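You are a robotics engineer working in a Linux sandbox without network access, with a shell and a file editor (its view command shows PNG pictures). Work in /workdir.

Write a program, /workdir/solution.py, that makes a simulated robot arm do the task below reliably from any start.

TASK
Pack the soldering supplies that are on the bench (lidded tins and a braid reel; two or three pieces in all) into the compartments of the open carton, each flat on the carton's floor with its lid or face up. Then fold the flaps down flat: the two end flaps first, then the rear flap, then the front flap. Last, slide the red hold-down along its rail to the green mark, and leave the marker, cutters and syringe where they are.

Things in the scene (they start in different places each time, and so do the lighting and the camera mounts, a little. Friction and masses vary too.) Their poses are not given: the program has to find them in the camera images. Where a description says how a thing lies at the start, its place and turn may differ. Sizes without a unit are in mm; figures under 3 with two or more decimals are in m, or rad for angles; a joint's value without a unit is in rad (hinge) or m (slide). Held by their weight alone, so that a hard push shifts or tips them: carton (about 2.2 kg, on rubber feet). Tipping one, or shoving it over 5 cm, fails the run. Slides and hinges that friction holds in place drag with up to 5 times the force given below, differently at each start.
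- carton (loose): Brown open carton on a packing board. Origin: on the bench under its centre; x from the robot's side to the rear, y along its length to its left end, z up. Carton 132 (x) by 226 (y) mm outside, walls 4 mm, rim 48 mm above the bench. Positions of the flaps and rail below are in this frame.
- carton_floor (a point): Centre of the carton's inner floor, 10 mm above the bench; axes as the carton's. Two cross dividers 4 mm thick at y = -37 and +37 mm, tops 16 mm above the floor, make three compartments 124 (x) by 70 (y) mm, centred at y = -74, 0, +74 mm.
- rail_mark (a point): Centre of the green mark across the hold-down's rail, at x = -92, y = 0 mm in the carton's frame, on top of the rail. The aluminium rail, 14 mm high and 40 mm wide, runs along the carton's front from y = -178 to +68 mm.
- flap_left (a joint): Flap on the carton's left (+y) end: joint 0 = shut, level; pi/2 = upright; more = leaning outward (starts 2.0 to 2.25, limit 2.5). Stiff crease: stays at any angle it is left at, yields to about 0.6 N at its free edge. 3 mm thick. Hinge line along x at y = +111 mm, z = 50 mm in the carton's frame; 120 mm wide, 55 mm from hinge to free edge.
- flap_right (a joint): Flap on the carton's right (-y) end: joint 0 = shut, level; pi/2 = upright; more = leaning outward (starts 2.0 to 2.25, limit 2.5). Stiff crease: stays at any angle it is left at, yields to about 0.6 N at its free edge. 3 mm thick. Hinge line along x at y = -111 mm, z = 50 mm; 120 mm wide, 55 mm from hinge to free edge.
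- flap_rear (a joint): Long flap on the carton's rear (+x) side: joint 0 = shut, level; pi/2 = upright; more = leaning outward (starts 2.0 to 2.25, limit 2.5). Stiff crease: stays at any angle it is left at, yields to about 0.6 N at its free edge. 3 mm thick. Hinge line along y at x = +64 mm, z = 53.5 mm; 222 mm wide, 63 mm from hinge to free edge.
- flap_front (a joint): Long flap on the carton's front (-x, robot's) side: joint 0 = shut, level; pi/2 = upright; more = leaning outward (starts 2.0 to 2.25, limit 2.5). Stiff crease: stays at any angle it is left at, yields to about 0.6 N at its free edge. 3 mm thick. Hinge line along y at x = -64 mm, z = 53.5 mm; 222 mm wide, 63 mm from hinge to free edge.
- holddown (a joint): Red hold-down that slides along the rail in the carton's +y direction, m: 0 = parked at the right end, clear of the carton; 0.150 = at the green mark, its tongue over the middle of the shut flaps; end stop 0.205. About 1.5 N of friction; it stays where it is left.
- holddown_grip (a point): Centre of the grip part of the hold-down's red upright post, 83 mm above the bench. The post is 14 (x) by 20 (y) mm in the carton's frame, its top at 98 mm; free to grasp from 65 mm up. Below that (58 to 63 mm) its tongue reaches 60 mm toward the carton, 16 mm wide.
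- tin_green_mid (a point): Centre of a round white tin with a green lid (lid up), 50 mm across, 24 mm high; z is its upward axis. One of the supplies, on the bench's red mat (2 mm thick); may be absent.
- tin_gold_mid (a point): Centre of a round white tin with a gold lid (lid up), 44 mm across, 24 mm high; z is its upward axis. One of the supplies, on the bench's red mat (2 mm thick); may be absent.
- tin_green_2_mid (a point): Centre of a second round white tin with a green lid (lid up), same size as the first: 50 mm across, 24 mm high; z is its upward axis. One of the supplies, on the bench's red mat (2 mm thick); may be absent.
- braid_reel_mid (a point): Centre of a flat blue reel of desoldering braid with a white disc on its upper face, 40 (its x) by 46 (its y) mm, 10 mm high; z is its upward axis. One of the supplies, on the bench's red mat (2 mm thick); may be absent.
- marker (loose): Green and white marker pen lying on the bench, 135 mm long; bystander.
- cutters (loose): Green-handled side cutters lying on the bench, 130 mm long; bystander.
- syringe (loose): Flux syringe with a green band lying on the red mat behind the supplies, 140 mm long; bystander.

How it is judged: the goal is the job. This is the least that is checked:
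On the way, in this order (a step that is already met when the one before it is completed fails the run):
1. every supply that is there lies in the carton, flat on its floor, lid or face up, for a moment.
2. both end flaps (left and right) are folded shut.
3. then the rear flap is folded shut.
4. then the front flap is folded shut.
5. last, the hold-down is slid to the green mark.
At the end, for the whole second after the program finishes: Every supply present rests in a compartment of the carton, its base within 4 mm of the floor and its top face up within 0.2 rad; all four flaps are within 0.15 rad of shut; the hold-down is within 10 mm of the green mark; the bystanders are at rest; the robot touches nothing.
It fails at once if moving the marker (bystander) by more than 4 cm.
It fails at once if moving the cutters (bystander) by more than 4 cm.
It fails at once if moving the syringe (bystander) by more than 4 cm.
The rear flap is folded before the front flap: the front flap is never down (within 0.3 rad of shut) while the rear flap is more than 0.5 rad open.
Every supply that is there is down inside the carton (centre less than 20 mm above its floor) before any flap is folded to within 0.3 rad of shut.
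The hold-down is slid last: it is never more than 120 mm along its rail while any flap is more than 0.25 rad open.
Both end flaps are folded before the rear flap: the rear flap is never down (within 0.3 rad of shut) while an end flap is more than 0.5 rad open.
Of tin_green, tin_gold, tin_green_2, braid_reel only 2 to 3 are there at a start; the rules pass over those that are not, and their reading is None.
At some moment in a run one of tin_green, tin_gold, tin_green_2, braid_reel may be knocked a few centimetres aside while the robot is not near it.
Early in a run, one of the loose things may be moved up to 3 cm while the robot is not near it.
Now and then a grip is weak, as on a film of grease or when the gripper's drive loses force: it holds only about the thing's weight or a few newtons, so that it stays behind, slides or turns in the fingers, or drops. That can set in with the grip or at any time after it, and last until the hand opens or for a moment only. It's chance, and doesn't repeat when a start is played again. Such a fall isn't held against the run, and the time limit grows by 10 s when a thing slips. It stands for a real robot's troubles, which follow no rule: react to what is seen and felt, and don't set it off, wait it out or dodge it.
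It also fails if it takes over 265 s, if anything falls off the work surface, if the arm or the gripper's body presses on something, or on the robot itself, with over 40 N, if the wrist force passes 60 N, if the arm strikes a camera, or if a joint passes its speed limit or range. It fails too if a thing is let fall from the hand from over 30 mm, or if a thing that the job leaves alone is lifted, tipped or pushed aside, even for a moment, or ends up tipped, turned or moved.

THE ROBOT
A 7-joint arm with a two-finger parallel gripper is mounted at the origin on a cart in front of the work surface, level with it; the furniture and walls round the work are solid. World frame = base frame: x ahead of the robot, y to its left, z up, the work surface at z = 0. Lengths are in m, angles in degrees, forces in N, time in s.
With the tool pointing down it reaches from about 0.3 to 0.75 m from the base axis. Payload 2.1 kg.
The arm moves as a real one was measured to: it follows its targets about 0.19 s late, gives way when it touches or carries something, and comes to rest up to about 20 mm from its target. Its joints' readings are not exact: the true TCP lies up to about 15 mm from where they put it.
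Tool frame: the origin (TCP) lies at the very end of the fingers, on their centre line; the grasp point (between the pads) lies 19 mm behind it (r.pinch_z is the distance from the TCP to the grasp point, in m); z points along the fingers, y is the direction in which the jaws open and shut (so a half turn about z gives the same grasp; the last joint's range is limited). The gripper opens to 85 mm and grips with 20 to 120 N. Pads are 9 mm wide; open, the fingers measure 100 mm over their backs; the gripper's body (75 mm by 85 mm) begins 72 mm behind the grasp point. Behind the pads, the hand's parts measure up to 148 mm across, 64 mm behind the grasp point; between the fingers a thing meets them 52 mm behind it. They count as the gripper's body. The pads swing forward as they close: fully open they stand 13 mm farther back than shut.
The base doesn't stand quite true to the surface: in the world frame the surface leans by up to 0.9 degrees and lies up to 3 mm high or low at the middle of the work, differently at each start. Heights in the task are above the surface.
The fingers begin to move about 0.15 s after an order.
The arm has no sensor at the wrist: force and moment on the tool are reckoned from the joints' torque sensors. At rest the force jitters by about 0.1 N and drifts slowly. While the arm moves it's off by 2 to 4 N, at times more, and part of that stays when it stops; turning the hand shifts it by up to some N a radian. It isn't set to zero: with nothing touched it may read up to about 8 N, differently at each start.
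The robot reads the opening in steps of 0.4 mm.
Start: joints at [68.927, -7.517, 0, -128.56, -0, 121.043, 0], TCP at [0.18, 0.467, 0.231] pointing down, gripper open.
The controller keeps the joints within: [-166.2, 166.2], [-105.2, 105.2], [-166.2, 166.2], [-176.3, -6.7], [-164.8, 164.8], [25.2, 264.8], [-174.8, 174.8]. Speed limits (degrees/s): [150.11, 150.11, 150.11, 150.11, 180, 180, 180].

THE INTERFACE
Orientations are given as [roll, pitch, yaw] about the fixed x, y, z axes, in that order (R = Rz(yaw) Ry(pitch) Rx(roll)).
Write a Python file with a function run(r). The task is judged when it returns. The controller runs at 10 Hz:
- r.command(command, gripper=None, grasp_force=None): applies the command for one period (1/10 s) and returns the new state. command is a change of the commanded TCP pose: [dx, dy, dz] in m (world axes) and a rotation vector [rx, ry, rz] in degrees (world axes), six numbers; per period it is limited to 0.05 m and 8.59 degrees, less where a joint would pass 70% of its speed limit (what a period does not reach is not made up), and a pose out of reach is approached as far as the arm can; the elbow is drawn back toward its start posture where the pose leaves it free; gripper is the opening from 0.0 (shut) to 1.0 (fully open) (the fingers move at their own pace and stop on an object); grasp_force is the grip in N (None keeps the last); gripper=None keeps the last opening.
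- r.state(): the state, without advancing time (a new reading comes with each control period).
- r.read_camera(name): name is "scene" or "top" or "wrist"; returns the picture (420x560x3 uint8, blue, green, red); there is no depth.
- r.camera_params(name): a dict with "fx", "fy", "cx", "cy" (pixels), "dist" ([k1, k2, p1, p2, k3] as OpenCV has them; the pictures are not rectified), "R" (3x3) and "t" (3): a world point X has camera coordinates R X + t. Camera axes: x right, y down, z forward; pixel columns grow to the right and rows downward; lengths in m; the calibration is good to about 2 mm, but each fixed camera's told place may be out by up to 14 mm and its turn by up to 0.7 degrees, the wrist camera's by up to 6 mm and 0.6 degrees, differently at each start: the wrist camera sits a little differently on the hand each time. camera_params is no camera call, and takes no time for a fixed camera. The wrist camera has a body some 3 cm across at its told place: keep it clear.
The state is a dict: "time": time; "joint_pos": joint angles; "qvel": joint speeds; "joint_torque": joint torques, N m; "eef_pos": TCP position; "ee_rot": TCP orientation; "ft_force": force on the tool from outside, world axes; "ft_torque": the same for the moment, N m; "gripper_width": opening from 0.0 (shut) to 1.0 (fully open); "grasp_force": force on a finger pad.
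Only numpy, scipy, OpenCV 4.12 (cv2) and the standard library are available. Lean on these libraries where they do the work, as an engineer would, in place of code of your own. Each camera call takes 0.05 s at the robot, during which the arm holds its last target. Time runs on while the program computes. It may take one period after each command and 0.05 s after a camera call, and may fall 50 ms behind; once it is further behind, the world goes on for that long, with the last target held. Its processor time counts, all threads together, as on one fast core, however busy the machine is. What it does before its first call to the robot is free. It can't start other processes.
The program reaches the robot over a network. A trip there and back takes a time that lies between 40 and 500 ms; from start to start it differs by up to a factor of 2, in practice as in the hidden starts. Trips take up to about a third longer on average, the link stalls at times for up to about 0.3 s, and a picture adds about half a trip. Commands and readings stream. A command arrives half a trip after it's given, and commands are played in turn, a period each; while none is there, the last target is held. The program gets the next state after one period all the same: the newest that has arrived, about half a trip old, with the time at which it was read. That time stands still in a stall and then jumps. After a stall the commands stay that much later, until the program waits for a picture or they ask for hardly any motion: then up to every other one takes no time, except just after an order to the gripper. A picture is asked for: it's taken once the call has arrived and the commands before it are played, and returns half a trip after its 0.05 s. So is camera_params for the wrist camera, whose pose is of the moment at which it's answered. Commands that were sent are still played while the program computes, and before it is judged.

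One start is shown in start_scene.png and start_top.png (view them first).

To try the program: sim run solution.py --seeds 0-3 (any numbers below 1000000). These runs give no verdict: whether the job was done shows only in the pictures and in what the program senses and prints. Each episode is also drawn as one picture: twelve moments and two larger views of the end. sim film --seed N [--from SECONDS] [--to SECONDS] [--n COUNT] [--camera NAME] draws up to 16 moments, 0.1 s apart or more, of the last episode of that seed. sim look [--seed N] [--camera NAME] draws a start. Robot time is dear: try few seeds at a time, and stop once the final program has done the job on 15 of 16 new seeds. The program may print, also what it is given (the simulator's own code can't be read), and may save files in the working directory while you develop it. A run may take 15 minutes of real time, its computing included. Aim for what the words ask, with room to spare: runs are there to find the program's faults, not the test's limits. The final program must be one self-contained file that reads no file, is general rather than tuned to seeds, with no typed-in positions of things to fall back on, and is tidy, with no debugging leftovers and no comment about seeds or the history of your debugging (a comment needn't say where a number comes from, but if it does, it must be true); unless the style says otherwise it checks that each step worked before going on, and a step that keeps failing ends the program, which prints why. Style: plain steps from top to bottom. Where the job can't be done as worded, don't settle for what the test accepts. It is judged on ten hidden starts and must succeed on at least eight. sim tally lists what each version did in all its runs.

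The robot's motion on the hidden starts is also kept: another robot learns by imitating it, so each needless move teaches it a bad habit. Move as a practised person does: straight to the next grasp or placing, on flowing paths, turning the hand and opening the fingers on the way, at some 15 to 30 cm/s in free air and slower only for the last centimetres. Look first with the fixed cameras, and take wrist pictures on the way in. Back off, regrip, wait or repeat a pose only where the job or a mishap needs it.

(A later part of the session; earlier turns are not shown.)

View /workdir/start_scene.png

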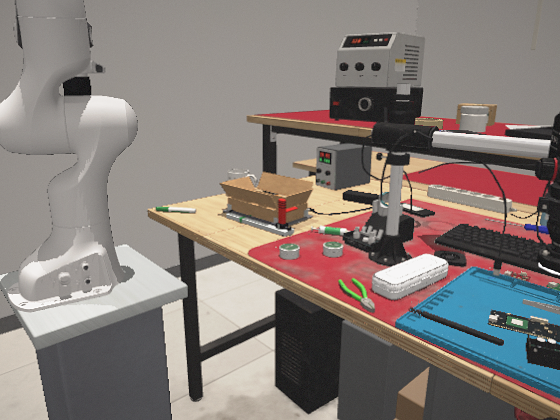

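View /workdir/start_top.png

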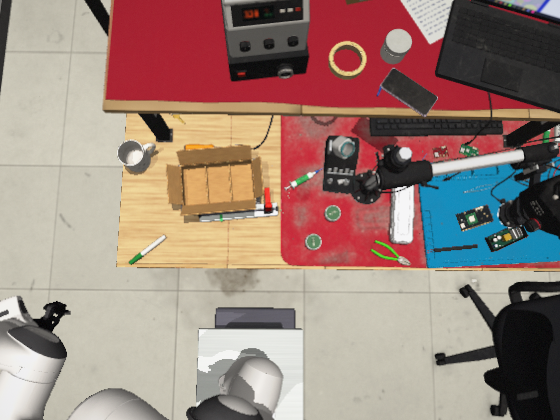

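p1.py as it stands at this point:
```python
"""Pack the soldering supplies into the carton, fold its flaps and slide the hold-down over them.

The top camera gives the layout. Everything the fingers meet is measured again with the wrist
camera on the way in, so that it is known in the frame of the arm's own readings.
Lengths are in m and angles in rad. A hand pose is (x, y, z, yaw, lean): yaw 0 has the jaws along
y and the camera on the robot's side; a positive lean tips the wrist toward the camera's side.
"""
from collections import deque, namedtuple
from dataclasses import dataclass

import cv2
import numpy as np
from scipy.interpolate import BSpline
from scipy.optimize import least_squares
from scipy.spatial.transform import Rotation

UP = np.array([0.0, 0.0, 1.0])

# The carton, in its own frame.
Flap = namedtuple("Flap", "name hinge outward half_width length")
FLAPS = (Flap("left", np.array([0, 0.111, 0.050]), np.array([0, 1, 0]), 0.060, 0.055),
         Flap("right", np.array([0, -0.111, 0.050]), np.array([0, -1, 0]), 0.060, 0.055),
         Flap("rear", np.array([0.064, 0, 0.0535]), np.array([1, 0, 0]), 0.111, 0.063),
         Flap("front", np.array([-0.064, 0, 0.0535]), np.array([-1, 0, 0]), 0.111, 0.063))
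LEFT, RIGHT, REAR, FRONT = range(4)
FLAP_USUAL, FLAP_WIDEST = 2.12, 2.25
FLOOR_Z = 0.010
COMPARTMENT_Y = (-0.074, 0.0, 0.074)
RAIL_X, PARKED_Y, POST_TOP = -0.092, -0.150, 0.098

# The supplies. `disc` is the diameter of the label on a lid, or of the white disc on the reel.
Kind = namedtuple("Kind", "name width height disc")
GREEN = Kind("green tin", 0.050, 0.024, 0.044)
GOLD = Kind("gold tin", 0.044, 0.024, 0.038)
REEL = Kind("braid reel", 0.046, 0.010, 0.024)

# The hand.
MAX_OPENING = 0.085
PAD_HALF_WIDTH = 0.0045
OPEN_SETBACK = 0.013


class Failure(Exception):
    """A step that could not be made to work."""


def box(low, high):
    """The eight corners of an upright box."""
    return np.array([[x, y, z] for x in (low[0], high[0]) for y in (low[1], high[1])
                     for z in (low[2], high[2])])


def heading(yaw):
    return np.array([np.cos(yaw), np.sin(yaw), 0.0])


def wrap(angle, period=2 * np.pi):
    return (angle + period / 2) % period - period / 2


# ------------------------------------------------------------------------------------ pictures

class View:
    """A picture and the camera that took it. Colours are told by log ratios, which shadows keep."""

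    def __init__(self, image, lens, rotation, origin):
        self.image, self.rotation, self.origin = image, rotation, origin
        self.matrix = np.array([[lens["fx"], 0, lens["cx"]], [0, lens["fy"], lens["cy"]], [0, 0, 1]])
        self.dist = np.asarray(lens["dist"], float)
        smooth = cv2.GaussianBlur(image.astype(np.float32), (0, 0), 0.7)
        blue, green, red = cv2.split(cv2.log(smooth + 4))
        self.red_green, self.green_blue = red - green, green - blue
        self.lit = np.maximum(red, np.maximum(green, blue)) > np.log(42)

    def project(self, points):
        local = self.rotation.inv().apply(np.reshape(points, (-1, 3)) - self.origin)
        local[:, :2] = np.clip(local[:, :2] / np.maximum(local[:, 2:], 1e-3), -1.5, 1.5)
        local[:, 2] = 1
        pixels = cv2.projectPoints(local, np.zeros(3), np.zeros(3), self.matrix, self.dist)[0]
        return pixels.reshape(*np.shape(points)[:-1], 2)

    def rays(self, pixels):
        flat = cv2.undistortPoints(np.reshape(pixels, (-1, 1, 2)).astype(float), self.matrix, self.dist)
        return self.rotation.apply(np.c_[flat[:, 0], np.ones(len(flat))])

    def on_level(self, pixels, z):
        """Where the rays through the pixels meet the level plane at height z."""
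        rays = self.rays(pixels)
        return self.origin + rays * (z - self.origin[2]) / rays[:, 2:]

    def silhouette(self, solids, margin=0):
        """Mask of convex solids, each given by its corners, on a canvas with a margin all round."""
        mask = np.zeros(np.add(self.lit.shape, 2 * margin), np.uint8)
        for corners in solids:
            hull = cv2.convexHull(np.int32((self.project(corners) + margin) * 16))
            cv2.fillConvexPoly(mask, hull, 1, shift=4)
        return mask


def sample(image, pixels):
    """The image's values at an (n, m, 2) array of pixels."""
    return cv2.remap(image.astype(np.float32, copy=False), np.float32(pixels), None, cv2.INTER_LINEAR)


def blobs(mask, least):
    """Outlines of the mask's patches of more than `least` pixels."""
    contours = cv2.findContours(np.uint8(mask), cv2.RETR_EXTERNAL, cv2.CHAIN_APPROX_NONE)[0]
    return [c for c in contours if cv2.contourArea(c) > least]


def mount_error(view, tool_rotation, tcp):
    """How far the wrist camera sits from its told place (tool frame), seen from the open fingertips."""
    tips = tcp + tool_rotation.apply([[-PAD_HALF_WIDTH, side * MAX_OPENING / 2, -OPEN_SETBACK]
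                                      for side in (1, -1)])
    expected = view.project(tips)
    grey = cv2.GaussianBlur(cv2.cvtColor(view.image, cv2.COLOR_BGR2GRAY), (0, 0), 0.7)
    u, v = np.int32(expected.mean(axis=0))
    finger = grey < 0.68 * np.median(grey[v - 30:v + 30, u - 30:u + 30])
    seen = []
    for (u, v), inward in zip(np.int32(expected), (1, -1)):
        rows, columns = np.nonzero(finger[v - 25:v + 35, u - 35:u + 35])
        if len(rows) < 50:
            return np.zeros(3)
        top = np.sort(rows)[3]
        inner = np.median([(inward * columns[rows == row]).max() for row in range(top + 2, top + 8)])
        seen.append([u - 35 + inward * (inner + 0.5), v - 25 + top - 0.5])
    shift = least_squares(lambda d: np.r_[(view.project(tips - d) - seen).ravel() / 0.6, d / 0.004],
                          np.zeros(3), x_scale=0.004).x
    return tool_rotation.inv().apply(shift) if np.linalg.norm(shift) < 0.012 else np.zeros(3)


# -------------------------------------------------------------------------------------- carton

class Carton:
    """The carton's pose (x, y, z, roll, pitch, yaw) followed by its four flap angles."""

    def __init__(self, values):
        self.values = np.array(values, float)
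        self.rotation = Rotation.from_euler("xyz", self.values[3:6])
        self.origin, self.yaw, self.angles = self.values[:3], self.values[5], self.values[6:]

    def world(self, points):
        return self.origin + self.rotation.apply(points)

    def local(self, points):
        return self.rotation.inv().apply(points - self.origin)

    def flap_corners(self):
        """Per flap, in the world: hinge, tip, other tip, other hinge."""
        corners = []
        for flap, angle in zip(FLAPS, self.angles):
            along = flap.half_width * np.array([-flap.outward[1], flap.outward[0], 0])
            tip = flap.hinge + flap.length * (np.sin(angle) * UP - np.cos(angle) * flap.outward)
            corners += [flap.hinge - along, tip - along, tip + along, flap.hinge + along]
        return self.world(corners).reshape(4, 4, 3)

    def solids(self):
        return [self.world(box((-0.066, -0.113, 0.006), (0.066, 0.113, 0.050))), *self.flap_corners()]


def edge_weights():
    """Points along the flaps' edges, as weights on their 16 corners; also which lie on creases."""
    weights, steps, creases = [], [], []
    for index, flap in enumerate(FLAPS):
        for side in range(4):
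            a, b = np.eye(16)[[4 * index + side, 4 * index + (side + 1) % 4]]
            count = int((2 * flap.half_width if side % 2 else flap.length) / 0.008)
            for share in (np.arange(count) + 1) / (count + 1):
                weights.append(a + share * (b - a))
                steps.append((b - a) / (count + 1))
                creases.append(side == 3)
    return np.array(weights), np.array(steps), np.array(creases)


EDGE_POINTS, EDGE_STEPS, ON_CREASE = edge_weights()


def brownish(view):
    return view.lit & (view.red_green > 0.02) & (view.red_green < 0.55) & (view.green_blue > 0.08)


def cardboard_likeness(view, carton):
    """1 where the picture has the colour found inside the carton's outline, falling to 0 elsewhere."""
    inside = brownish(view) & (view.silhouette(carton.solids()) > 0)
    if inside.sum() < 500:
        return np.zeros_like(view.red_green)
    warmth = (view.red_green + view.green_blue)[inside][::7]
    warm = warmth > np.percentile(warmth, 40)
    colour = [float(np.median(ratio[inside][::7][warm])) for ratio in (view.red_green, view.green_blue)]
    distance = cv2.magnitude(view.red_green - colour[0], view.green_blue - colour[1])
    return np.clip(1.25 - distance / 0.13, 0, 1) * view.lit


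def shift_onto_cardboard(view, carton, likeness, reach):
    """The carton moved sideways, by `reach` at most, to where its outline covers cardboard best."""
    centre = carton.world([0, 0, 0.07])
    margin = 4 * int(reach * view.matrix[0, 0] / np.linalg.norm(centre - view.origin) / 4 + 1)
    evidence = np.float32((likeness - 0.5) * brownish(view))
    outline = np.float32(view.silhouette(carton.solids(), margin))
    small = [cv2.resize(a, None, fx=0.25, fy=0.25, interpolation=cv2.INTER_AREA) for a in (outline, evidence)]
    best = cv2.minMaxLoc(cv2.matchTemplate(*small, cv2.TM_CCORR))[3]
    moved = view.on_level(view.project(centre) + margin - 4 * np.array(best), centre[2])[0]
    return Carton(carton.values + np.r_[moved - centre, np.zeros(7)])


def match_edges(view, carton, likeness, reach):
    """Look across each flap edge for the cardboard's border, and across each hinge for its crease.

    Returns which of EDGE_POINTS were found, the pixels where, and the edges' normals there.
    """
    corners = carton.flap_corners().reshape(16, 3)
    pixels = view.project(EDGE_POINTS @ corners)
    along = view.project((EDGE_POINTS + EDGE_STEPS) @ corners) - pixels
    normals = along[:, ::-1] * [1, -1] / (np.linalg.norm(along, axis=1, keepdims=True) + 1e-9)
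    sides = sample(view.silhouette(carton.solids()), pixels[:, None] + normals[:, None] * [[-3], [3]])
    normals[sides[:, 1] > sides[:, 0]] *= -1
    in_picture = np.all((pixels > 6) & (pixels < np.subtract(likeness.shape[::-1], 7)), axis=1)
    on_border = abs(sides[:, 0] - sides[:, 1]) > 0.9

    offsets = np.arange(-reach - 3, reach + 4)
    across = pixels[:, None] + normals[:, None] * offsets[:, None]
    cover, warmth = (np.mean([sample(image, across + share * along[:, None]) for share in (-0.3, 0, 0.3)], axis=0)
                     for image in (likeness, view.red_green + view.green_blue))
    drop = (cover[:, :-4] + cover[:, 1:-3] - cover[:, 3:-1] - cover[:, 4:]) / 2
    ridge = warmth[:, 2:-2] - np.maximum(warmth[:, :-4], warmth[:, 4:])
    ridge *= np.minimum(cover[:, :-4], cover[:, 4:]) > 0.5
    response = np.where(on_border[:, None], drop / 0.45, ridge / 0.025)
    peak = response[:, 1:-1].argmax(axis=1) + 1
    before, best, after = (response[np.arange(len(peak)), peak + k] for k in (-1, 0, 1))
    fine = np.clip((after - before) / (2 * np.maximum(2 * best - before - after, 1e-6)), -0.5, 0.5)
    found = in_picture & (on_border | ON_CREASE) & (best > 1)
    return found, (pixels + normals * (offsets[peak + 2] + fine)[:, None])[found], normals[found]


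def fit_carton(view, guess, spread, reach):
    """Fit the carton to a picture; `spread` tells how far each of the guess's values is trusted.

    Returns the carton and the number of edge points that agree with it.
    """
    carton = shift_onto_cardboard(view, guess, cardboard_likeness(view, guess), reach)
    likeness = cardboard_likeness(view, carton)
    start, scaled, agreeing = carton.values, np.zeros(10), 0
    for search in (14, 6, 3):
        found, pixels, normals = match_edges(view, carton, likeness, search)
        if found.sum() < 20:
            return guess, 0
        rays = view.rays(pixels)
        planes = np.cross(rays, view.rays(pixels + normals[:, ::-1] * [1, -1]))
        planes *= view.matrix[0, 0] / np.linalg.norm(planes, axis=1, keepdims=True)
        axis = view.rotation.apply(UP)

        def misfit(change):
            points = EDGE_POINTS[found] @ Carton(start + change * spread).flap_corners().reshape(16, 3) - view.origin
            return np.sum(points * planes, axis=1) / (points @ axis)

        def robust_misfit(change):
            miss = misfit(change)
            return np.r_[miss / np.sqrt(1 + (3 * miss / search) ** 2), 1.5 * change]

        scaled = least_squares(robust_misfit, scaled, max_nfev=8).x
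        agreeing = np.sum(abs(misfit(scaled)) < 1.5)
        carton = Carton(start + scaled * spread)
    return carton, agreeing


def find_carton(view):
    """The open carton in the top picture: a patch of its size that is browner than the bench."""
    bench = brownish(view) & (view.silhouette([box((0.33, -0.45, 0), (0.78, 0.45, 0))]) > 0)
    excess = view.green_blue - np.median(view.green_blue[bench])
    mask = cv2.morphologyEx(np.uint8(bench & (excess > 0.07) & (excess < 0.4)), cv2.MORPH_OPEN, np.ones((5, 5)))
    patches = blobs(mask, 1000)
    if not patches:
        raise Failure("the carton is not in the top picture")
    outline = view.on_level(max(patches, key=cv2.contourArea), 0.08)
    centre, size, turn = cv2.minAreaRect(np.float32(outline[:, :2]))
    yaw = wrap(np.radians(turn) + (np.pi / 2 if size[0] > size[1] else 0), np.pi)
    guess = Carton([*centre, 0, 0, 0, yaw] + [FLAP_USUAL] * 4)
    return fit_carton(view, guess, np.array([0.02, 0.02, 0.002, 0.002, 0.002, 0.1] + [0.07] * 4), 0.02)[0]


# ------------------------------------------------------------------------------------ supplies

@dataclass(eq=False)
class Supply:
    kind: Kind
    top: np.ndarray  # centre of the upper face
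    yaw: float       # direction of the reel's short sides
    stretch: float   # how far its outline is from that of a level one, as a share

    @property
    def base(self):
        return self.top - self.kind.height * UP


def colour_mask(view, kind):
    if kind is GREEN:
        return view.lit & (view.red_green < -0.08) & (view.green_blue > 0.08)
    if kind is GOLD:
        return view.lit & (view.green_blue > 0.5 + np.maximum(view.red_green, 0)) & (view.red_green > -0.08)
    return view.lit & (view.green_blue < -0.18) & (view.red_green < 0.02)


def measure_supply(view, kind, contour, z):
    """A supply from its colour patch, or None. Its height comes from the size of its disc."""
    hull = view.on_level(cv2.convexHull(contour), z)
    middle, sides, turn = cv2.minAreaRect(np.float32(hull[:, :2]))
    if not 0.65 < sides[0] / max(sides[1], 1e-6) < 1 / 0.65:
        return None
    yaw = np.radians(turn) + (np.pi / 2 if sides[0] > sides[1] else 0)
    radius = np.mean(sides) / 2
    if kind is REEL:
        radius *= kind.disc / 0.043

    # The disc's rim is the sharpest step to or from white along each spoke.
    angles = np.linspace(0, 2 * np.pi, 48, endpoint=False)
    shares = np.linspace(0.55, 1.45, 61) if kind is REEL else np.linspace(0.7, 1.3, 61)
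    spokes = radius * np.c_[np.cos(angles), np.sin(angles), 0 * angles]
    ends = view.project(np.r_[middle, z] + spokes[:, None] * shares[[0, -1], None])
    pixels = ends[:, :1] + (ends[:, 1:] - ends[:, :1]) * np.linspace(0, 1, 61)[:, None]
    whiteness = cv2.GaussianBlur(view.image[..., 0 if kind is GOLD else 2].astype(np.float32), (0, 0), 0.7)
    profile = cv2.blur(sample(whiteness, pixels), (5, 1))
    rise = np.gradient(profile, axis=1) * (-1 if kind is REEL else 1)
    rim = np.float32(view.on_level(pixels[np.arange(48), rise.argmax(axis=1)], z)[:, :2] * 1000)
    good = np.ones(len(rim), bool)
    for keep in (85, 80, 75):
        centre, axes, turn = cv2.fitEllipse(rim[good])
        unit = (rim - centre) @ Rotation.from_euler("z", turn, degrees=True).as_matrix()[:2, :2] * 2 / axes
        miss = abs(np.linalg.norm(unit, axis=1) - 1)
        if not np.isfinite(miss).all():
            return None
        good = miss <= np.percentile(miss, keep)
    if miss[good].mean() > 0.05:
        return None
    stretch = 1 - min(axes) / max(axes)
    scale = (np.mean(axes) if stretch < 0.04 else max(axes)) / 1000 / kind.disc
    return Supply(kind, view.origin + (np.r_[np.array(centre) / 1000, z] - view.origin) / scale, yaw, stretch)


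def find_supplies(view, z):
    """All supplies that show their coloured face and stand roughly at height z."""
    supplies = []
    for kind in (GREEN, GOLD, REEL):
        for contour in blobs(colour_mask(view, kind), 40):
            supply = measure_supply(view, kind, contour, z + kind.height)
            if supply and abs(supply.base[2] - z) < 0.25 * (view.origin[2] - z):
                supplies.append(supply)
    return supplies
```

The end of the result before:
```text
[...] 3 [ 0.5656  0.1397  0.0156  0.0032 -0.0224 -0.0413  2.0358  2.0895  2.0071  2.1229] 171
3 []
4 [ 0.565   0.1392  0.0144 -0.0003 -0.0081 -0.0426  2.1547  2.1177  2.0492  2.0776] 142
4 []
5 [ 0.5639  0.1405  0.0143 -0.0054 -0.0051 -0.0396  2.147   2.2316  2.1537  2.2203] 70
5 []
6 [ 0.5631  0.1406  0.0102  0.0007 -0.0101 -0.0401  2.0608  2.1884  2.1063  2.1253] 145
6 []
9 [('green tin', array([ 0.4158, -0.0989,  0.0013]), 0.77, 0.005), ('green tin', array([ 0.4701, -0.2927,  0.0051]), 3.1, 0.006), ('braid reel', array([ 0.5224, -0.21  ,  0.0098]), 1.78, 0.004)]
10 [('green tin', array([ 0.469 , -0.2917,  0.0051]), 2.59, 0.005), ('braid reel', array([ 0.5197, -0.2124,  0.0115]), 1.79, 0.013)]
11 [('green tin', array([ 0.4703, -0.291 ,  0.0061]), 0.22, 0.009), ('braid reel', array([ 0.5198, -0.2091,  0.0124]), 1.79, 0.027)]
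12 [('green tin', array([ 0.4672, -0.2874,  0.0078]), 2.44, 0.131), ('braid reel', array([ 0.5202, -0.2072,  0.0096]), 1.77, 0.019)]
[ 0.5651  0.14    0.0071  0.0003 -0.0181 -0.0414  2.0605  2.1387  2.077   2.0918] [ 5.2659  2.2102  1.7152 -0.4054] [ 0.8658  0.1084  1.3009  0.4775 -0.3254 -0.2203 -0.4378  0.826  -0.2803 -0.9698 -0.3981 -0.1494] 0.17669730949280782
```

```bash
cd /workdir; python3 - <<'E'
s=open('p1.py').read()
s=s.replace('''Lengths are in m and angles in rad. A hand pose is (x, y, z, yaw, lean): yaw 0 has the jaws along
y and the camera on the robot's side; a positive lean tips the wrist toward the camera's side.
''','''Lengths are in m and angles in rad. A hand pose is (x, y, z, roll, pitch, yaw), where all angles 0
mean fingers down, jaws along y and the wrist camera on the robot's side.
''')
s=s.replace('''            tip = flap.hinge + flap.length * (np.sin(angle) * UP - np.cos(angle) * flap.outward)
            corners += [flap.hinge - along, tip - along, tip + along, flap.hinge + along]
''','''            radial = np.sin(angle) * UP - np.cos(angle) * flap.outward
            inward = -np.cos(angle) * UP - np.sin(angle) * flap.outward
            crease = flap.hinge + 0.005 * radial + 0.002 * inward
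            tip = flap.hinge + (flap.length + 0.0015) * radial - 0.0015 * inward
            corners += [crease - along, tip - along, tip + along, crease + along]
''').replace('"""Per flap, in the world: hinge, tip, other tip, other hinge."""','"""Per flap, the ends of its crease line and free edge as seen from above, in order round it."""')
s=s.replace("0.046, 0.010, 0.024)","0.046, 0.010, 0.0243)").replace("< 0.25 * (view.origin[2] - z)","< 0.3 * (view.origin[2] - z)")
s=s.replace('''OPEN_SETBACK = 0.013
''','''OPEN_SETBACK = 0.013
GRIP_FORCE = 45.0
FLIGHT_Z = 0.14  # fingertips this high above the bench clear the open flaps
FAST, BRISK, SLOW = 0.27, 0.15, 0.04

# Balls (x, y, z, radius) round the hand and wrist, in the tool frame.
HAND_BALLS = np.array([[0, 0.055, -0.083, 0.022], [0, -0.055, -0.083, 0.022], [0, 0, -0.125, 0.045],
                       [-0.068, -0.017, -0.172, 0.022], [0, 0, -0.20, 0.048], [0.06, 0, -0.205, 0.03],
                       [0, 0, -0.27, 0.055], [0, 0, -0.33, 0.055]])
# Balls round the column and boom of the microscope stand, a fixture that the wrist must keep off.
STAND_BALLS = np.array([[0.59, -0.36, z, 0.03] for z in np.arange(0.04, 0.42, 0.04)]
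                       + [[0.554, y, 0.31, 0.028] for y in np.arange(-0.335, -0.50, -0.03)])
''')
s=s.replace('''    """A step that could not be made to work."""
''','''    """A step that could not be made to work."""


class Mishap(Exception):
    """A try that went wrong and may be made again."""
''')
a=s.index('def shift_onto_cardboard');b=s.index('def match_edges')
s=s[:a]+s[b:]
s=s.replace('''def mount_error(''','''def best_shift(view, solids, evidence, reach, shrink):
    """The level shift, of `reach` at most, with which the solids cover the most evidence."""
    centre = np.concatenate(solids).mean(axis=0)
    margin = shrink * int(reach * view.matrix[0, 0] / np.linalg.norm(centre - view.origin) / shrink + 1)
    small = [cv2.resize(np.float32(image), None, fx=1 / shrink, fy=1 / shrink, interpolation=cv2.INTER_AREA)
             for image in (view.silhouette(solids, margin), evidence)]
    best = cv2.minMaxLoc(cv2.matchTemplate(*small, cv2.TM_CCORR))[3]
    return view.on_level(view.project(centre) + margin - shrink * np.array(best), centre[2])[0] - centre


def mount_error(''')
s=s.replace('''    carton = shift_onto_cardboard(view, guess, cardboard_likeness(view, guess), reach)
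''','''    evidence = (cardboard_likeness(view, guess) - 0.5) * brownish(view)
    carton = Carton(guess.values + np.r_[best_shift(view, guess.solids(), evidence, reach, 4), np.zeros(7)])
''')
open('p1.py','w').write(s)
E
cat > p2.py <<'E'


def supplies_on_bench(view, carton):
    """The supplies that the top picture shows on the bench within reach, from right to left."""
    supplies = []
    for supply in find_supplies(view, 0.0):
        supply.top = view.on_level(view.project(supply.top), supply.kind.height)[0]
        if 0.3 < supply.top[0] < 0.7 and abs(supply.top[1]) < 0.45 and not in_carton(carton, supply):
            supplies.append(supply)
    return sorted(supplies, key=lambda supply: supply.top[1])


def in_carton(carton, supply):
    return np.all(abs(carton.local(supply.base)[:2]) < (0.066, 0.113))


def seated(carton, supply):
    """Whether the supply lies level on the floor of a compartment."""
    _, y, z = carton.local(supply.base)
    off_centre = min(abs(y - centre) for centre in COMPARTMENT_Y)
    return (in_carton(carton, supply) and off_centre < 0.041 - supply.kind.width / 2
            and z < FLOOR_Z + 0.007 and supply.stretch < 0.07)


def find_post(view, carton, y):
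    """The foot of the hold-down's post on the bench, looked for near y on the rail."""
    solids = [carton.world(box((RAIL_X - 0.007, y - 0.010, 0.025), (RAIL_X + 0.007, y + 0.010, POST_TOP))),
              carton.world(box((RAIL_X, y - 0.008, 0.058), (RAIL_X + 0.067, y + 0.008, 0.063)))]
    red = view.lit & (view.red_green > 0.8) & (view.green_blue > -0.07)
    shift = best_shift(view, solids, red - 0.3 * view.lit, 0.04, 1)
    if red[view.silhouette([corners + shift for corners in solids]) > 0].mean() < 0.4:
        return None
    return carton.world([RAIL_X, y, 0]) + shift


# ----------------------------------------------------------------------------------------- arm

def hand_rotation(pose):
    return Rotation.from_euler("xyz", np.asarray(pose)[..., 3:] + [np.pi, 0, 0])


def raised(pose, height):
    return pose + [0, 0, height, 0, 0, 0]


def setback(opening):
    """How far the fingertips stand behind the TCP at an opening."""
    return OPEN_SETBACK * (opening / MAX_OPENING) ** 2.5


class Arm:
    """Streams smooth paths to the robot and trims away the offset that joint friction leaves."""

    PERIOD = 0.1
    ACCELERATION = 0.55
    TURN_LENGTH = 0.2  # a turn of 1 rad takes as long as this much travel
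    PICTURE_AGE = 0.05  # how much older a picture is than the state that comes with it

    def __init__(self, r):
        self.r, self.state = r, r.state()
        self.goal = np.r_[self.tcp, 0, 0, np.radians(self.state["ee_rot"][2])]
        self.speed = 0.0
        self.goals = deque([self.goal] * 3, maxlen=3)
        self.sent = deque([self.goal[:3]] * 5, maxlen=5)
        self.forces = deque([self.state["ft_force"]] * 4, maxlen=4)
        self.commanded, self.trim = self.goal, np.zeros(3)
        self.finger_order = None
        self.least_opening = 0.0  # while something is held: the opening below which it is lost

        self.lens = r.camera_params("wrist")
        rotation, origin = camera_pose(self.lens)
        self.mount_rotation = self.rotation.inv() * rotation
        self.mount = self.rotation.inv().apply(origin - self.tcp)
        self.mount += mount_error(self.look(), self.rotation, self.tcp)

    @property
    def tcp(self):
        return np.array(self.state["eef_pos"])

    @property
    def rotation(self):
        return Rotation.from_euler("xyz", self.state["ee_rot"], degrees=True)

    @property
    def opening(self):
        return self.state["gripper_width"] * MAX_OPENING

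    def look_from_top(self):
        lens = self.r.camera_params("top")
        return View(self.r.read_camera("top"), lens, *camera_pose(lens))

    def look(self):
        """A wrist picture, placed where the moving hand was when it was taken."""
        for _ in range(3):
            time, tcp, rotation = self.state["time"], self.tcp, self.rotation
            image = self.r.read_camera("wrist")
            self.state = self.r.state()
            span = self.state["time"] - time
            if 0 < span < 0.23 or (span > 0 and np.linalg.norm(self.tcp - tcp) < 0.004):
                break
        back = min(self.PICTURE_AGE / max(span, 1e-3), 1)
        rotation = self.rotation * (self.rotation.inv() * rotation) ** back
        self.picture_pose = rotation, self.tcp + back * (tcp - self.tcp)
        self.sent.append(self.sent[-1])
        return View(image, self.lens, rotation * self.mount_rotation, self.picture_pose[1] + rotation.apply(self.mount))

    def set_fingers(self, opening):
        """Start the fingers toward an opening; they go on while the arm moves."""
        self.finger_order, self.least_opening = float(np.clip(opening / MAX_OPENING, 0, 1)), 0.0

    def step(self):
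        """Send one period's command toward the goal."""
        self.goals.append(self.goal)
        pose = np.mean(self.goals, axis=0)
        self.sent.append(pose[:3])
        command = pose + np.r_[self.trim, 0, 0, 0]
        turn = (hand_rotation(command) * hand_rotation(self.commanded).inv()).as_rotvec(degrees=True)
        before, tcp = self.state["time"], self.tcp
        self.state = self.r.command(np.r_[command[:3] - self.commanded[:3], turn], self.finger_order, GRIP_FORCE)
        self.commanded, self.finger_order = command, None
        if self.state["time"] > before:
            self.forces.append(self.state["ft_force"])
            self.update_trim((self.tcp - tcp) / (self.state["time"] - before))
        if self.opening < self.least_opening - 0.001:
            self.least_opening = 0.0
            raise Mishap("it slipped out of the fingers")

    def update_trim(self, velocity):
        """Integrate the tracking error, but not the part that is only lag along the path."""
        error = (self.sent[1] + self.sent[2]) / 2 - self.tcp
        travel = self.sent[3] - self.sent[0]
        if np.linalg.norm(travel) > 0.002:
            error -= travel * (error @ travel) / (travel @ travel)
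        elif np.linalg.norm(velocity) > 0.02:
            return
        gain = 0.35 / (1 + (np.linalg.norm(velocity) / 0.12) ** 2)
        self.trim = np.clip(self.trim + gain * error, -0.018, 0.018)

    def move(self, *poses, speed=FAST, end_speed=0.0, force_limit=np.inf):
        """Follow the spline whose control poses these are. Stops and returns False on pressing something."""
        control = np.array([self.goal, *poses])
        degree = min(len(poses), 2)
        knots = np.r_[[0] * degree, np.linspace(0, 1, len(control) - degree + 1), [1] * degree]
        path = BSpline(knots, control, degree)(np.linspace(0, 1, 100))
        legs = np.diff(path, axis=0)
        lengths = np.r_[0, np.cumsum(np.maximum(np.linalg.norm(legs[:, :3], axis=1),
                                                self.TURN_LENGTH * np.linalg.norm(legs[:, 3:], axis=1)))]
        free_force, done = np.median(self.forces, axis=0), 0.0
        while done < lengths[-1] - 1e-4:
            braking = np.sqrt(end_speed ** 2 + 1.4 * self.ACCELERATION * (lengths[-1] - done))
            self.speed = min(speed, braking, self.speed + self.ACCELERATION * self.PERIOD)
            done += self.speed * self.PERIOD
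            if lengths[-1] - done < 0.4 * self.speed * self.PERIOD:
                done = lengths[-1]
            self.goal = np.array([np.interp(done, lengths, column) for column in path.T])
            self.step()
            if self.state["ft_force"][2] - free_force[2] > force_limit:
                self.stop_pressing()
                return False
        self.speed = min(self.speed, end_speed)
        return True

    def stop_pressing(self):
        """Take the goal back to the height that the hand has got to."""
        self.goal = np.r_[self.goal[:2], self.tcp[2], self.goal[3:]]
        self.goals.extend([self.goal] * 3)
        self.sent.extend([self.goal[:3]] * 5)
        self.speed = 0.0

    def touch_down(self, depth):
        """Sink slowly, by `depth` at most, until the hand meets something. Returns whether it did."""
        return not self.move(raised(self.goal, -depth), speed=SLOW, end_speed=SLOW, force_limit=3.5)

    def settle(self, tolerance):
        """Let the lagging hand arrive at the goal."""
        self.speed = 0.0
        for _ in range(12):
            if np.linalg.norm(self.goal[:3] - self.tcp) < tolerance:
                break
            self.step()

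    def grip(self):
        """Close the fingers and return the opening at which they stop."""
        self.set_fingers(0.0)
        for _ in range(20):
            self.step()
            if self.state["grasp_force"] > 10 or self.opening < 0.003:
                break
        return self.opening

    def release(self, clearance):
        start = self.opening
        self.set_fingers(start + clearance)
        for _ in range(10):
            self.step()
            if self.opening > start + 0.003:
                break


def camera_pose(lens):
    rotation = Rotation.from_matrix(np.transpose(lens["R"]))
    return rotation, -rotation.apply(lens["t"])


def climb(arm, carton, toward, end_speed=FAST):
    """Rise to the height of the pose `toward`, bending toward it as early as the carton allows."""
    if arm.goal[2] > toward[2] - 0.02:
        return
    above = np.r_[arm.goal[:2], toward[2], arm.goal[3:]]
    line = np.linspace(above, toward, 41)
    run = np.linalg.norm(line[:, :2] - above[:2], axis=1)
    near_carton = np.all(abs(carton.local(line[:, :3])[:, :2]) < (0.17, 0.24), axis=1)
    arm.move(above, line[np.argmax(np.r_[(near_carton & (run > 0.035))[:-1], True])], end_speed=end_speed)


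# ------------------------------------------------------------------------------------- packing

def choose_grasp(view, carton, supply, usual_yaw):
    """The hand pose for a supply: free room for the fingers and the wrist, with little turning."""
    if in_carton(carton, supply):
        yaws, pitches = [carton.yaw + np.pi / 2], [0.0]
    else:
        yaws = np.radians(np.arange(10, 151, 10))
        if supply.kind is REEL:
            yaws = supply.yaw + np.pi / 2 * np.arange(-3, 4)
        yaws = [yaw for yaw in yaws if 0 < yaw < np.arctan2(supply.top[1], supply.top[0]) + 2.85]
        pitches = [0.0, -0.12, 0.12, -0.24, 0.24]
    lift = (0.001 if supply.kind is REEL else 0.005) - setback(supply.kind.width)
    poses = np.array([[*supply.base + lift * UP, 0, pitch, yaw] for yaw in yaws for pitch in pitches])
    axes = hand_rotation(poses).as_matrix()
    poses[:, :2] += axes[:, :2, 2] * supply.kind.height / 2

    bare = view.lit & ((view.red_green > 0.1) | ((view.red_green > 0) & (view.green_blue > 0.15)))
    spots = np.array([[across, side * (supply.kind.width / 2 + out), 0] for side in (-1, 1)
                      for out in np.linspace(0.009, 0.027, 6) for across in (-0.009, 0, 0.009)])
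    spots = (supply.top + supply.base) / 2 + spots @ axes.transpose(0, 2, 1)
    clutter = 1 - sample(bare, view.project(spots)).mean(axis=1)

    tall = np.r_[carton.flap_corners()[:, 1:3].reshape(-1, 3), [carton.world([RAIL_X, PARKED_Y, POST_TOP - 0.01])]]
    obstacles = np.r_[STAND_BALLS, np.c_[tall, [0.01] * len(tall)]]
    balls = poses[:, None, :3] + HAND_BALLS[:, :3] @ axes.transpose(0, 2, 1)
    gaps = np.min([np.linalg.norm(balls[:, :, None] + height * UP - obstacles[:, :3], axis=3)
                   - HAND_BALLS[:, 3:] - obstacles[:, 3] for height in (0, 0.05, 0.1, FLIGHT_Z)], axis=(0, 2, 3))

    cost = 8 * clutter + 150 * np.maximum(0.025 - gaps, 0) + 0.5 * abs(poses[:, 5] - usual_yaw) + abs(poses[:, 4])
    return poses[np.argmin(cost)]


def hover_pose(carton, pose):
    """The pose at flying height over another, from which the wrist camera looks at it."""
    return np.r_[pose[:2], carton.origin[2] + FLIGHT_Z, pose[3:]]


def short_of(arm, pose, distance):
    """The pose that lies a little before another on the way from the arm's goal."""
    way = pose[:2] - arm.goal[:2]
    return np.r_[pose[:2] - way * min(distance / (np.linalg.norm(way) + 1e-6), 1), pose[2:]]


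def spot_supply(arm, carton, expected, grasp, packed):
    """Fly over a supply's expected place; returns the wrist picture and the supply in it, or None."""
    hover = hover_pose(carton, grasp)
    arm.set_fingers(expected.kind.width + 0.026)
    climb(arm, carton, short_of(arm, hover, 0.015))
    arm.move(short_of(arm, hover, 0.015), end_speed=0.08)
    for _ in range(2):
        view = arm.look()
        seen = [supply for supply in find_supplies(view, expected.base[2]) if supply.kind is expected.kind
                and all(np.linalg.norm(supply.top - other.top) > 0.02 for other in packed)]
        supply = min(seen, key=lambda supply: np.linalg.norm(supply.top - expected.top), default=None)
        if supply and supply.stretch < 0.05:
            break
        arm.move(hover + np.r_[0.03 * heading(hover[5]) + 0.02 * UP, 0, 0, 0])
        arm.settle(0.01)
    return view, supply


def pick(arm, carton, view, supply):
    """Come down round a supply and grip it."""
    grasp = choose_grasp(view, carton, supply, arm.goal[5])
    entry = raised(grasp, supply.kind.height + 0.012)
    arm.move(raised(entry, 0.6 * (arm.goal[2] - entry[2])), entry, speed=0.2, end_speed=0.08)
    if supply.kind is REEL:
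        # The reel is so flat that the fingertips feel for the surface beside it.
        swing = setback(arm.opening) - setback(REEL.width)
        if arm.touch_down(entry[2] - grasp[2] + swing + 0.022):
            arm.goal = raised(arm.goal, swing + 0.001)
    elif arm.move(grasp, speed=0.08, force_limit=8):
        arm.settle(0.005)
    else:
        raise Mishap("the fingers came down on something")
    if arm.grip() < supply.kind.width - 0.014:
        raise Mishap("the fingers closed on nothing")
    arm.least_opening = supply.kind.width - 0.016


def refit_carton(view, carton):
    spread = np.array([0.02, 0.02, 0.008, 0.012, 0.012, 0.05] + [0.07] * 4)
    fitted, agreeing = fit_carton(view, carton, spread, 0.07)
    return fitted if agreeing >= 50 else None


def carry(arm, carton, supply, y):
    """Bring the held supply over the compartment at y.

    Returns the carton as seen from there and the supply's base in the tool frame.
    """
    hover = hover_pose(carton, np.r_[carton.world([0, y, 0]), 0, arm.goal[4], carton.yaw + np.pi / 2])
    hover[2] = max(hover[2], supply.base[2] + FLIGHT_Z - FLOOR_Z)
    climb(arm, carton, hover)
    arm.move(hover, end_speed=0.06)
    for _ in range(3):
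        view = arm.look()
        fitted = refit_carton(view, carton)
        if fitted:
            break
        arm.move(raised(arm.goal, 0.025))
        arm.settle(0.01)
    else:
        raise Failure("the wrist camera cannot make out the carton")
    rotation, tcp = arm.picture_pose
    for held in find_supplies(view, tcp[2]):
        if held.kind is supply.kind and np.linalg.norm(held.base - tcp) < 0.035:
            return fitted, rotation.inv().apply(held.base - tcp)
    return fitted, np.zeros(3)


def set_down(arm, carton, in_hand, y):
    """Lower the held supply onto the floor of the compartment at y and let go."""
    pose = np.r_[carton.world([0, y, FLOOR_Z]), 0, arm.goal[4], carton.yaw + np.pi / 2]
    pose[:3] -= hand_rotation(pose).apply(in_hand)
    rim, near = raised(pose, 0.06), raised(pose, 0.012)
    arm.move(raised(rim, 0.7 * (arm.goal[2] - rim[2])), rim, speed=0.2, end_speed=BRISK)
    landed = not arm.move(near, speed=BRISK, end_speed=SLOW, force_limit=8) or arm.touch_down(0.04)
    if not landed or arm.tcp[2] > pose[2] + 0.022:
        raise Mishap("it did not come down on the carton's floor")
    arm.release(0.014)


def pack_supplies(arm, carton, top_view, waiting):
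    """Put each supply into a compartment of its own. Returns the carton as last seen."""
    total, packed = len(waiting), []
    view = top_view
    for _ in range(total + 6):
        expected = waiting.pop(0)
        grasp = choose_grasp(view, carton, expected, carton.yaw + np.pi / 2)
        wrist_view, supply = spot_supply(arm, carton, expected, grasp, packed)
        if supply is None:
            raise Failure(f"the {expected.kind.name} is not to be seen")
        y = min(COMPARTMENT_Y, key=lambda y: sum(abs(carton.local(other.top)[1] - y) < 0.037 for other in packed))
        try:
            if not seated(carton, supply):
                pick(arm, carton, wrist_view, supply)
                carton, in_hand = carry(arm, carton, supply, y)
                set_down(arm, carton, in_hand, y)
                onward = waiting[0].top if waiting else carton.world(FLAPS[LEFT].hinge)
                climb(arm, carton, hover_pose(carton, np.r_[onward, 0, 0, arm.goal[5]]), end_speed=0.1)
                wrist_view = arm.look()
                carton = refit_carton(wrist_view, carton) or carton
                place = carton.world([0, y, FLOOR_Z])
                seen = [s for s in find_supplies(wrist_view, place[2]) if np.linalg.norm(s.base - place) < 0.045]
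                if not (seen and seated(carton, seen[0])):
                    raise Mishap("it does not lie flat in its compartment")
                supply = seen[0]
            packed.append(supply)
        except Mishap as mishap:
            print(f"{supply.kind.name}: {mishap}")
            waiting.insert(0, Supply(supply.kind, np.r_[arm.tcp[:2], supply.top[2]], supply.yaw, 0.0))
        if len(packed) == total:
            return carton
    raise Failure("packing keeps going wrong")


# ------------------------------------------------------------------------- flaps and hold-down

def fold_flap(arm, carton, index, along, yaw, lean=0.0):
    """Hook the shut fingertips behind a flap, sweep it over and press it flat.

    `along` is where on the hinge line to push, and `lean` how far the wrist keeps back toward the
    robot while the fingertips are behind the flap.
    """
    flap = FLAPS[index]
    hinge = flap.hinge + along * abs(flap.outward[[1, 0, 2]])

    def pose(out, up, share=0.0):
        return np.r_[carton.world(hinge + out * flap.outward + up * UP), -share * lean, 0, yaw]

    angle = min(carton.angles[index] + 0.1, 2.5)
    finger = 0.008 + 0.018 * np.tan(lean)
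    radius = flap.length - 0.016
    edge_out, edge_up = finger - flap.length * np.cos(angle), flap.length * np.sin(angle)
    shut = pose(-radius, 0.0015)
    for _ in range(3):
        over = pose(edge_out - 0.02, flap.length + 0.02, 0.8)
        over[2] = max(over[2], carton.origin[2] + 0.128)
        if arm.goal[2] < over[2] - 0.02:
            arm.move(np.r_[arm.goal[:2] + 0.15 * (over - arm.goal)[:2], over[2], arm.goal[3:]], over, end_speed=BRISK)
        else:
            arm.move(over, end_speed=BRISK)
        arm.move(pose(edge_out + 0.014, flap.length + 0.018, 1), pose(edge_out + 0.014, edge_up - 0.02, 1),
                 pose(edge_out, edge_up - 0.018, 1), speed=BRISK, end_speed=0.08)
        arm.move(pose(0.5 * edge_out, radius + 0.002, 0.8), pose(-0.45 * radius, radius + 0.002, 0.4),
                 pose(-radius, 0.6 * radius), raised(shut, 0.014), speed=BRISK, end_speed=SLOW)
        if arm.touch_down(0.034) and abs(arm.tcp[2] - shut[2]) < 0.006:
            return
        print(f"{flap.name} flap: not felt lying shut")
    raise Failure(f"the {flap.name} flap does not fold")


def slide_holddown(arm, carton):
    """Grip the hold-down's post and slide it to the mark."""
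    along = carton.rotation.apply([0, 1, 0])
    mark = carton.world([RAIL_X, 0, 0])
    y = PARKED_Y
    arm.set_fingers(0.05)
    hover = hover_pose(carton, np.r_[carton.world([RAIL_X, y + 0.015, 0]), 0, 0, carton.yaw])
    arm.move(np.r_[arm.goal[:2], hover[2:]], hover, end_speed=0.06)
    for attempt in range(4):
        post = find_post(arm.look(), carton, y)
        if post is None:
            raise Failure("the hold-down is not to be seen")
        travel = (mark - post) @ along
        if abs(travel) < 0.005:
            return
        if attempt == 3:
            break
        grasp = np.r_[post + 0.073 * UP, 0, 0, carton.yaw]
        arm.move(raised(grasp, 0.055), raised(grasp, 0.03), speed=BRISK, end_speed=0.08)
        if arm.move(grasp, speed=0.08, force_limit=8):
            arm.settle(0.004)
            if arm.grip() > 0.012:
                arm.move(grasp + np.r_[travel * along, 0, 0, 0], speed=BRISK)
                arm.settle(0.002)
                y = 0.0
            arm.release(0.03)
        arm.move(hover_pose(carton, arm.goal))
        arm.settle(0.02)
    raise Failure("the hold-down does not get to the mark")


def run(r):
    try:
        arm = Arm(r)
        top_view = arm.look_from_top()
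        carton = find_carton(top_view)
        supplies = supplies_on_bench(top_view, carton)
        if not 2 <= len(supplies) <= 3:
            raise Failure(f"{len(supplies)} supplies found where two or three were expected")

        carton = pack_supplies(arm, carton, top_view, supplies)

        arm.set_fingers(0.0)
        jaws_across = carton.yaw + np.pi / 2
        fold_flap(arm, carton, LEFT, 0.0, jaws_across)
        fold_flap(arm, carton, RIGHT, 0.01, jaws_across)
        fold_flap(arm, carton, REAR, -0.03, jaws_across, lean=0.4)  # a shelf overhangs the carton's rear
        fold_flap(arm, carton, FRONT, -0.04, carton.yaw)

        slide_holddown(arm, carton)
        print("done")
    except Failure as failure:
        print(f"stopped: {failure}")
E
cat > harness.py <<'E'


# ---- dev harness
import pickle,time as _t
_run=run
_L=dict(steps=[],looks=[],ev=[])
_A=[None]
def _wrap(name,fmt):
    f=globals()[name]
    def g(*a,**k):
        o=f(*a,**k)
        m=fmt(o,*a,**k)
        if m: print('  [%.1f] %s %s'%(_A[0].state['time'],name,m))
        return o
    globals()[name]=g
_mm=lambda a:np.round(np.array(a)*1000,1).tolist()
_wrap('fit_carton',lambda o,*a:f'{_mm(o[0].values[:6])} {np.round(o[0].angles,2)} n={o[1]}')
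_wrap('find_supplies',lambda o,v,z:v.origin[2]<1 and str([(s.kind.name[:3],_mm(s.base),round(s.stretch,3)) for s in o]))
_wrap('choose_grasp',lambda o,*a:f'{_mm(o[:3])} {np.degrees(o[3:]).round()}')
_wrap('pick',lambda o,arm,*a:f'tcp {_mm(arm.tcp)} w {arm.opening*1000:.1f}')
_wrap('carry',lambda o,*a:f'inhand {_mm(o[1])}')
_wrap('set_down',lambda o,arm,c,h,y:f'base local {_mm(c.local(arm.tcp+arm.rotation.apply(h)))}')
_wrap('fold_flap',lambda o,arm,c,*a,**k:f'{a[0]} local {_mm(c.local(arm.tcp))} F {np.round(arm.state["ft_force"],1)}')
_wrap('find_post',lambda o,v,c,y:'None' if o is None else f'{_mm(c.local(o))}')
_s=Arm.step;_lk=Arm.look;_tp=Arm.look_from_top
def _step(self):
    try:_s(self)
    finally:_L['steps'].append((self.goal.copy(),self.commanded.copy(),self.trim.copy(),self.state))
def _rec(v,**k):_L['looks'].append(dict(im=v.image,q=v.rotation.as_quat(),o=v.origin,K=v.matrix,dist=v.dist,**k))
def _look(self):
    _A[0]=self;b=self.state;v=_lk(self);_rec(v,b=b,a=self.state,cam='wrist',mount=self.mount.copy(),mr=self.mount_rotation.as_quat());return v
def _top(self):
    v=_tp(self);_rec(v,a=self.state,cam='top');return v
Arm.step=_step;Arm.look=_look;Arm.look_from_top=_top
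def run(r):
    try:_run(r)
    finally:
        k=int(_L['looks'][0]['im'].sum());print('KEY',k)
        pickle.dump(_L,open('d/k_%d.pkl'%k,'wb'))
E
cat > go.sh <<'E'
#!/bin/bash
cd /workdir; [ -f p1.py ] && cat p1.py p2.py > solution.py; cat solution.py harness.py > dev.py
sim run dev.py --seeds $1 > o.txt; cat o.txt >> all.txt
python3 - <<'P'
import re,os
t=open('/workdir/o.txt').read()
for b in re.split(r'(?m)^(?=seed \d+: )',t):
    m=re.match(r'seed (\d+): ',b);k=re.search(r'KEY (\d+)',b)
    if m and k and os.path.exists(f'd/k_{k[1]}.pkl'): os.rename(f'd/k_{k[1]}.pkl',f'd/r_{m[1]}.pkl')
P
if [ -n "$2" ]; then grep -v '^ *\[' o.txt | grep -v -e KEY -e printed; else cat o.txt; fi
E
chmod +x go.sh; ./go.sh 0
```

```text
seed 0: ran (50.28 s, 0.15 s of it while the program computed)
  peaks (forces smoothed over 0.04 s; joint_speed as a share of its limit): {'wrist_N': 16.6, 'joint_speed': 0.28}
  printed:
      [0.1] fit_carton [567.7, 149.7, -0.1, 0.0, 0.0, -41.6] [2.11 2.17 2.09 2.11] n=146
      [0.1] choose_grasp [475.5, -283.8, 1.5] [ 0.  7. 90.]
      [3.7] find_supplies [('gre', [419.1, -102.8, -1.1], 0.109), ('gre', [473.0, -295.9, 1.4], 0.004), ('bra', [526.6, -212.6, 2.6], 0.019)]
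      [3.7] choose_grasp [473.0, -297.3, 3.0] [ 0.  7. 90.]
      [5.6] pick tcp [476.2, -297.5, 5.7] w 46.9
      [7.7] fit_carton [565.0, 144.8, 7.1, 0.8, -1.1, -38.6] [2.11 2.16 2.06 2.11] n=67
      [7.7] find_supplies [('gre', [537.8, 26.2, 168.9], 0.19)]
      [7.7] carry inhand [-7.5, -2.8, -28.9]
    green tin: it did not come down on the carton's floor
      [8.7] choose_grasp [561.0, 70.4, 3.0] [ 0.  0. 88.]
      [9.5] find_supplies [('gre', [564.9, 73.7, 32.0], 0.017)]
      [9.5] choose_grasp [564.9, 73.7, 33.5] [ 0.  0. 88.]
      [11.7] pick tcp [566.2, 73.0, 33.8] w 46.9
      [12.5] fit_carton [563.1, 140.7, 12.9, 2.6, -5.1, -38.0] [2.11 2.16 2.08 2.09] n=71
      [12.5] find_supplies [('gre', [573.3, 68.4, 82.1], 0.084)]
      [12.5] carry inhand [-5.2, -1.0, -1.2]
      [14.0] set_down base local [-6.9, -73.4, 21.6]
      [14.9] fit_carton [563.2, 137.7, 11.9, 2.7, -9.2, -39.8] [2.11 2.16 2.07 2.09] n=91
      [14.9] find_supplies [('gre', [562.7, 74.0, 20.7], 0.007)]
      [14.9] choose_grasp [529.4, -199.9, -1.8] [  0.   7. 100.]
      [16.0] find_supplies [('gre', [421.6, -108.3, 16.8], 0.049), ('bra', [525.0, -214.9, 5.3], 0.01)]
      [16.0] choose_grasp [525.2, -215.5, 3.5] [  0.   7. 102.]
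      [18.3] pick tcp [535.6, -215.6, 5.5] w 43.4
      [20.5] fit_carton [566.2, 144.8, 6.8, -2.0, -8.6, -46.0] [2.11 2.17 2.08 2.11] n=112
      [20.5] find_supplies [('bra', [540.4, 107.8, 155.1], 0.011)]
      [20.5] carry inhand [10.4, -1.0, -1.4]
      [22.4] set_down base local [2.3, 0.0, 10.3]
      [23.3] fit_carton [564.1, 139.5, 12.6, 2.9, -15.3, -40.4] [2.11 2.15 2.1  2.11] n=92
      [23.3] find_supplies [('gre', [563.5, 75.3, 22.2], 0.001), ('bra', [569.0, 142.7, 23.0], 0.005)]
      [23.3] choose_grasp [421.6, -89.2, 1.5] [ 0.  0. 90.]
      [24.5] find_supplies [('gre', [415.5, -102.0, 4.3], 0.006)]
      [24.5] choose_grasp [415.5, -102.0, 5.8] [ 0.  0. 90.]
      [26.5] pick tcp [419.2, -103.0, 8.3] w 46.9
      [28.9] fit_carton [567.1, 142.2, 6.4, -0.9, -19.0, -42.1] [2.07 2.16 2.09 2.11] n=129
      [28.9] find_supplies [('gre', [548.6, 190.0, 163.9], 0.088)]
      [28.9] carry inhand [-2.2, 0.0, -11.2]
      [30.8] set_down base local [3.1, 74.0, 26.6]
      [31.9] fit_carton [565.2, 142.0, 10.3, -1.1, -21.6, -40.1] [2.07 2.16 2.09 2.1 ] n=98
      [31.9] find_supplies [('gre', [576.0, 225.0, 19.6], 0.005), ('gre', [564.2, 80.6, 22.6], 0.142), ('bra', [569.9, 145.1, 20.0], 0.007)]
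    left flap: not felt lying shut
      [36.8] fold_flap 0 local [-3.3, 66.9, 49.1] F [-2.8 -1.5  5.8]
      [40.1] fold_flap 1 local [8.0, -70.3, 47.2] F [-11.8   1.2  12.2]
    rear flap: not felt lying shut
    rear flap: not felt lying shut
    rear flap: not felt lying shut
    stopped: the rear flap does not fold
    KEY 57155603
seed 0 drawn, picture: /workdir/pics/film_35_0.png
1 run
```

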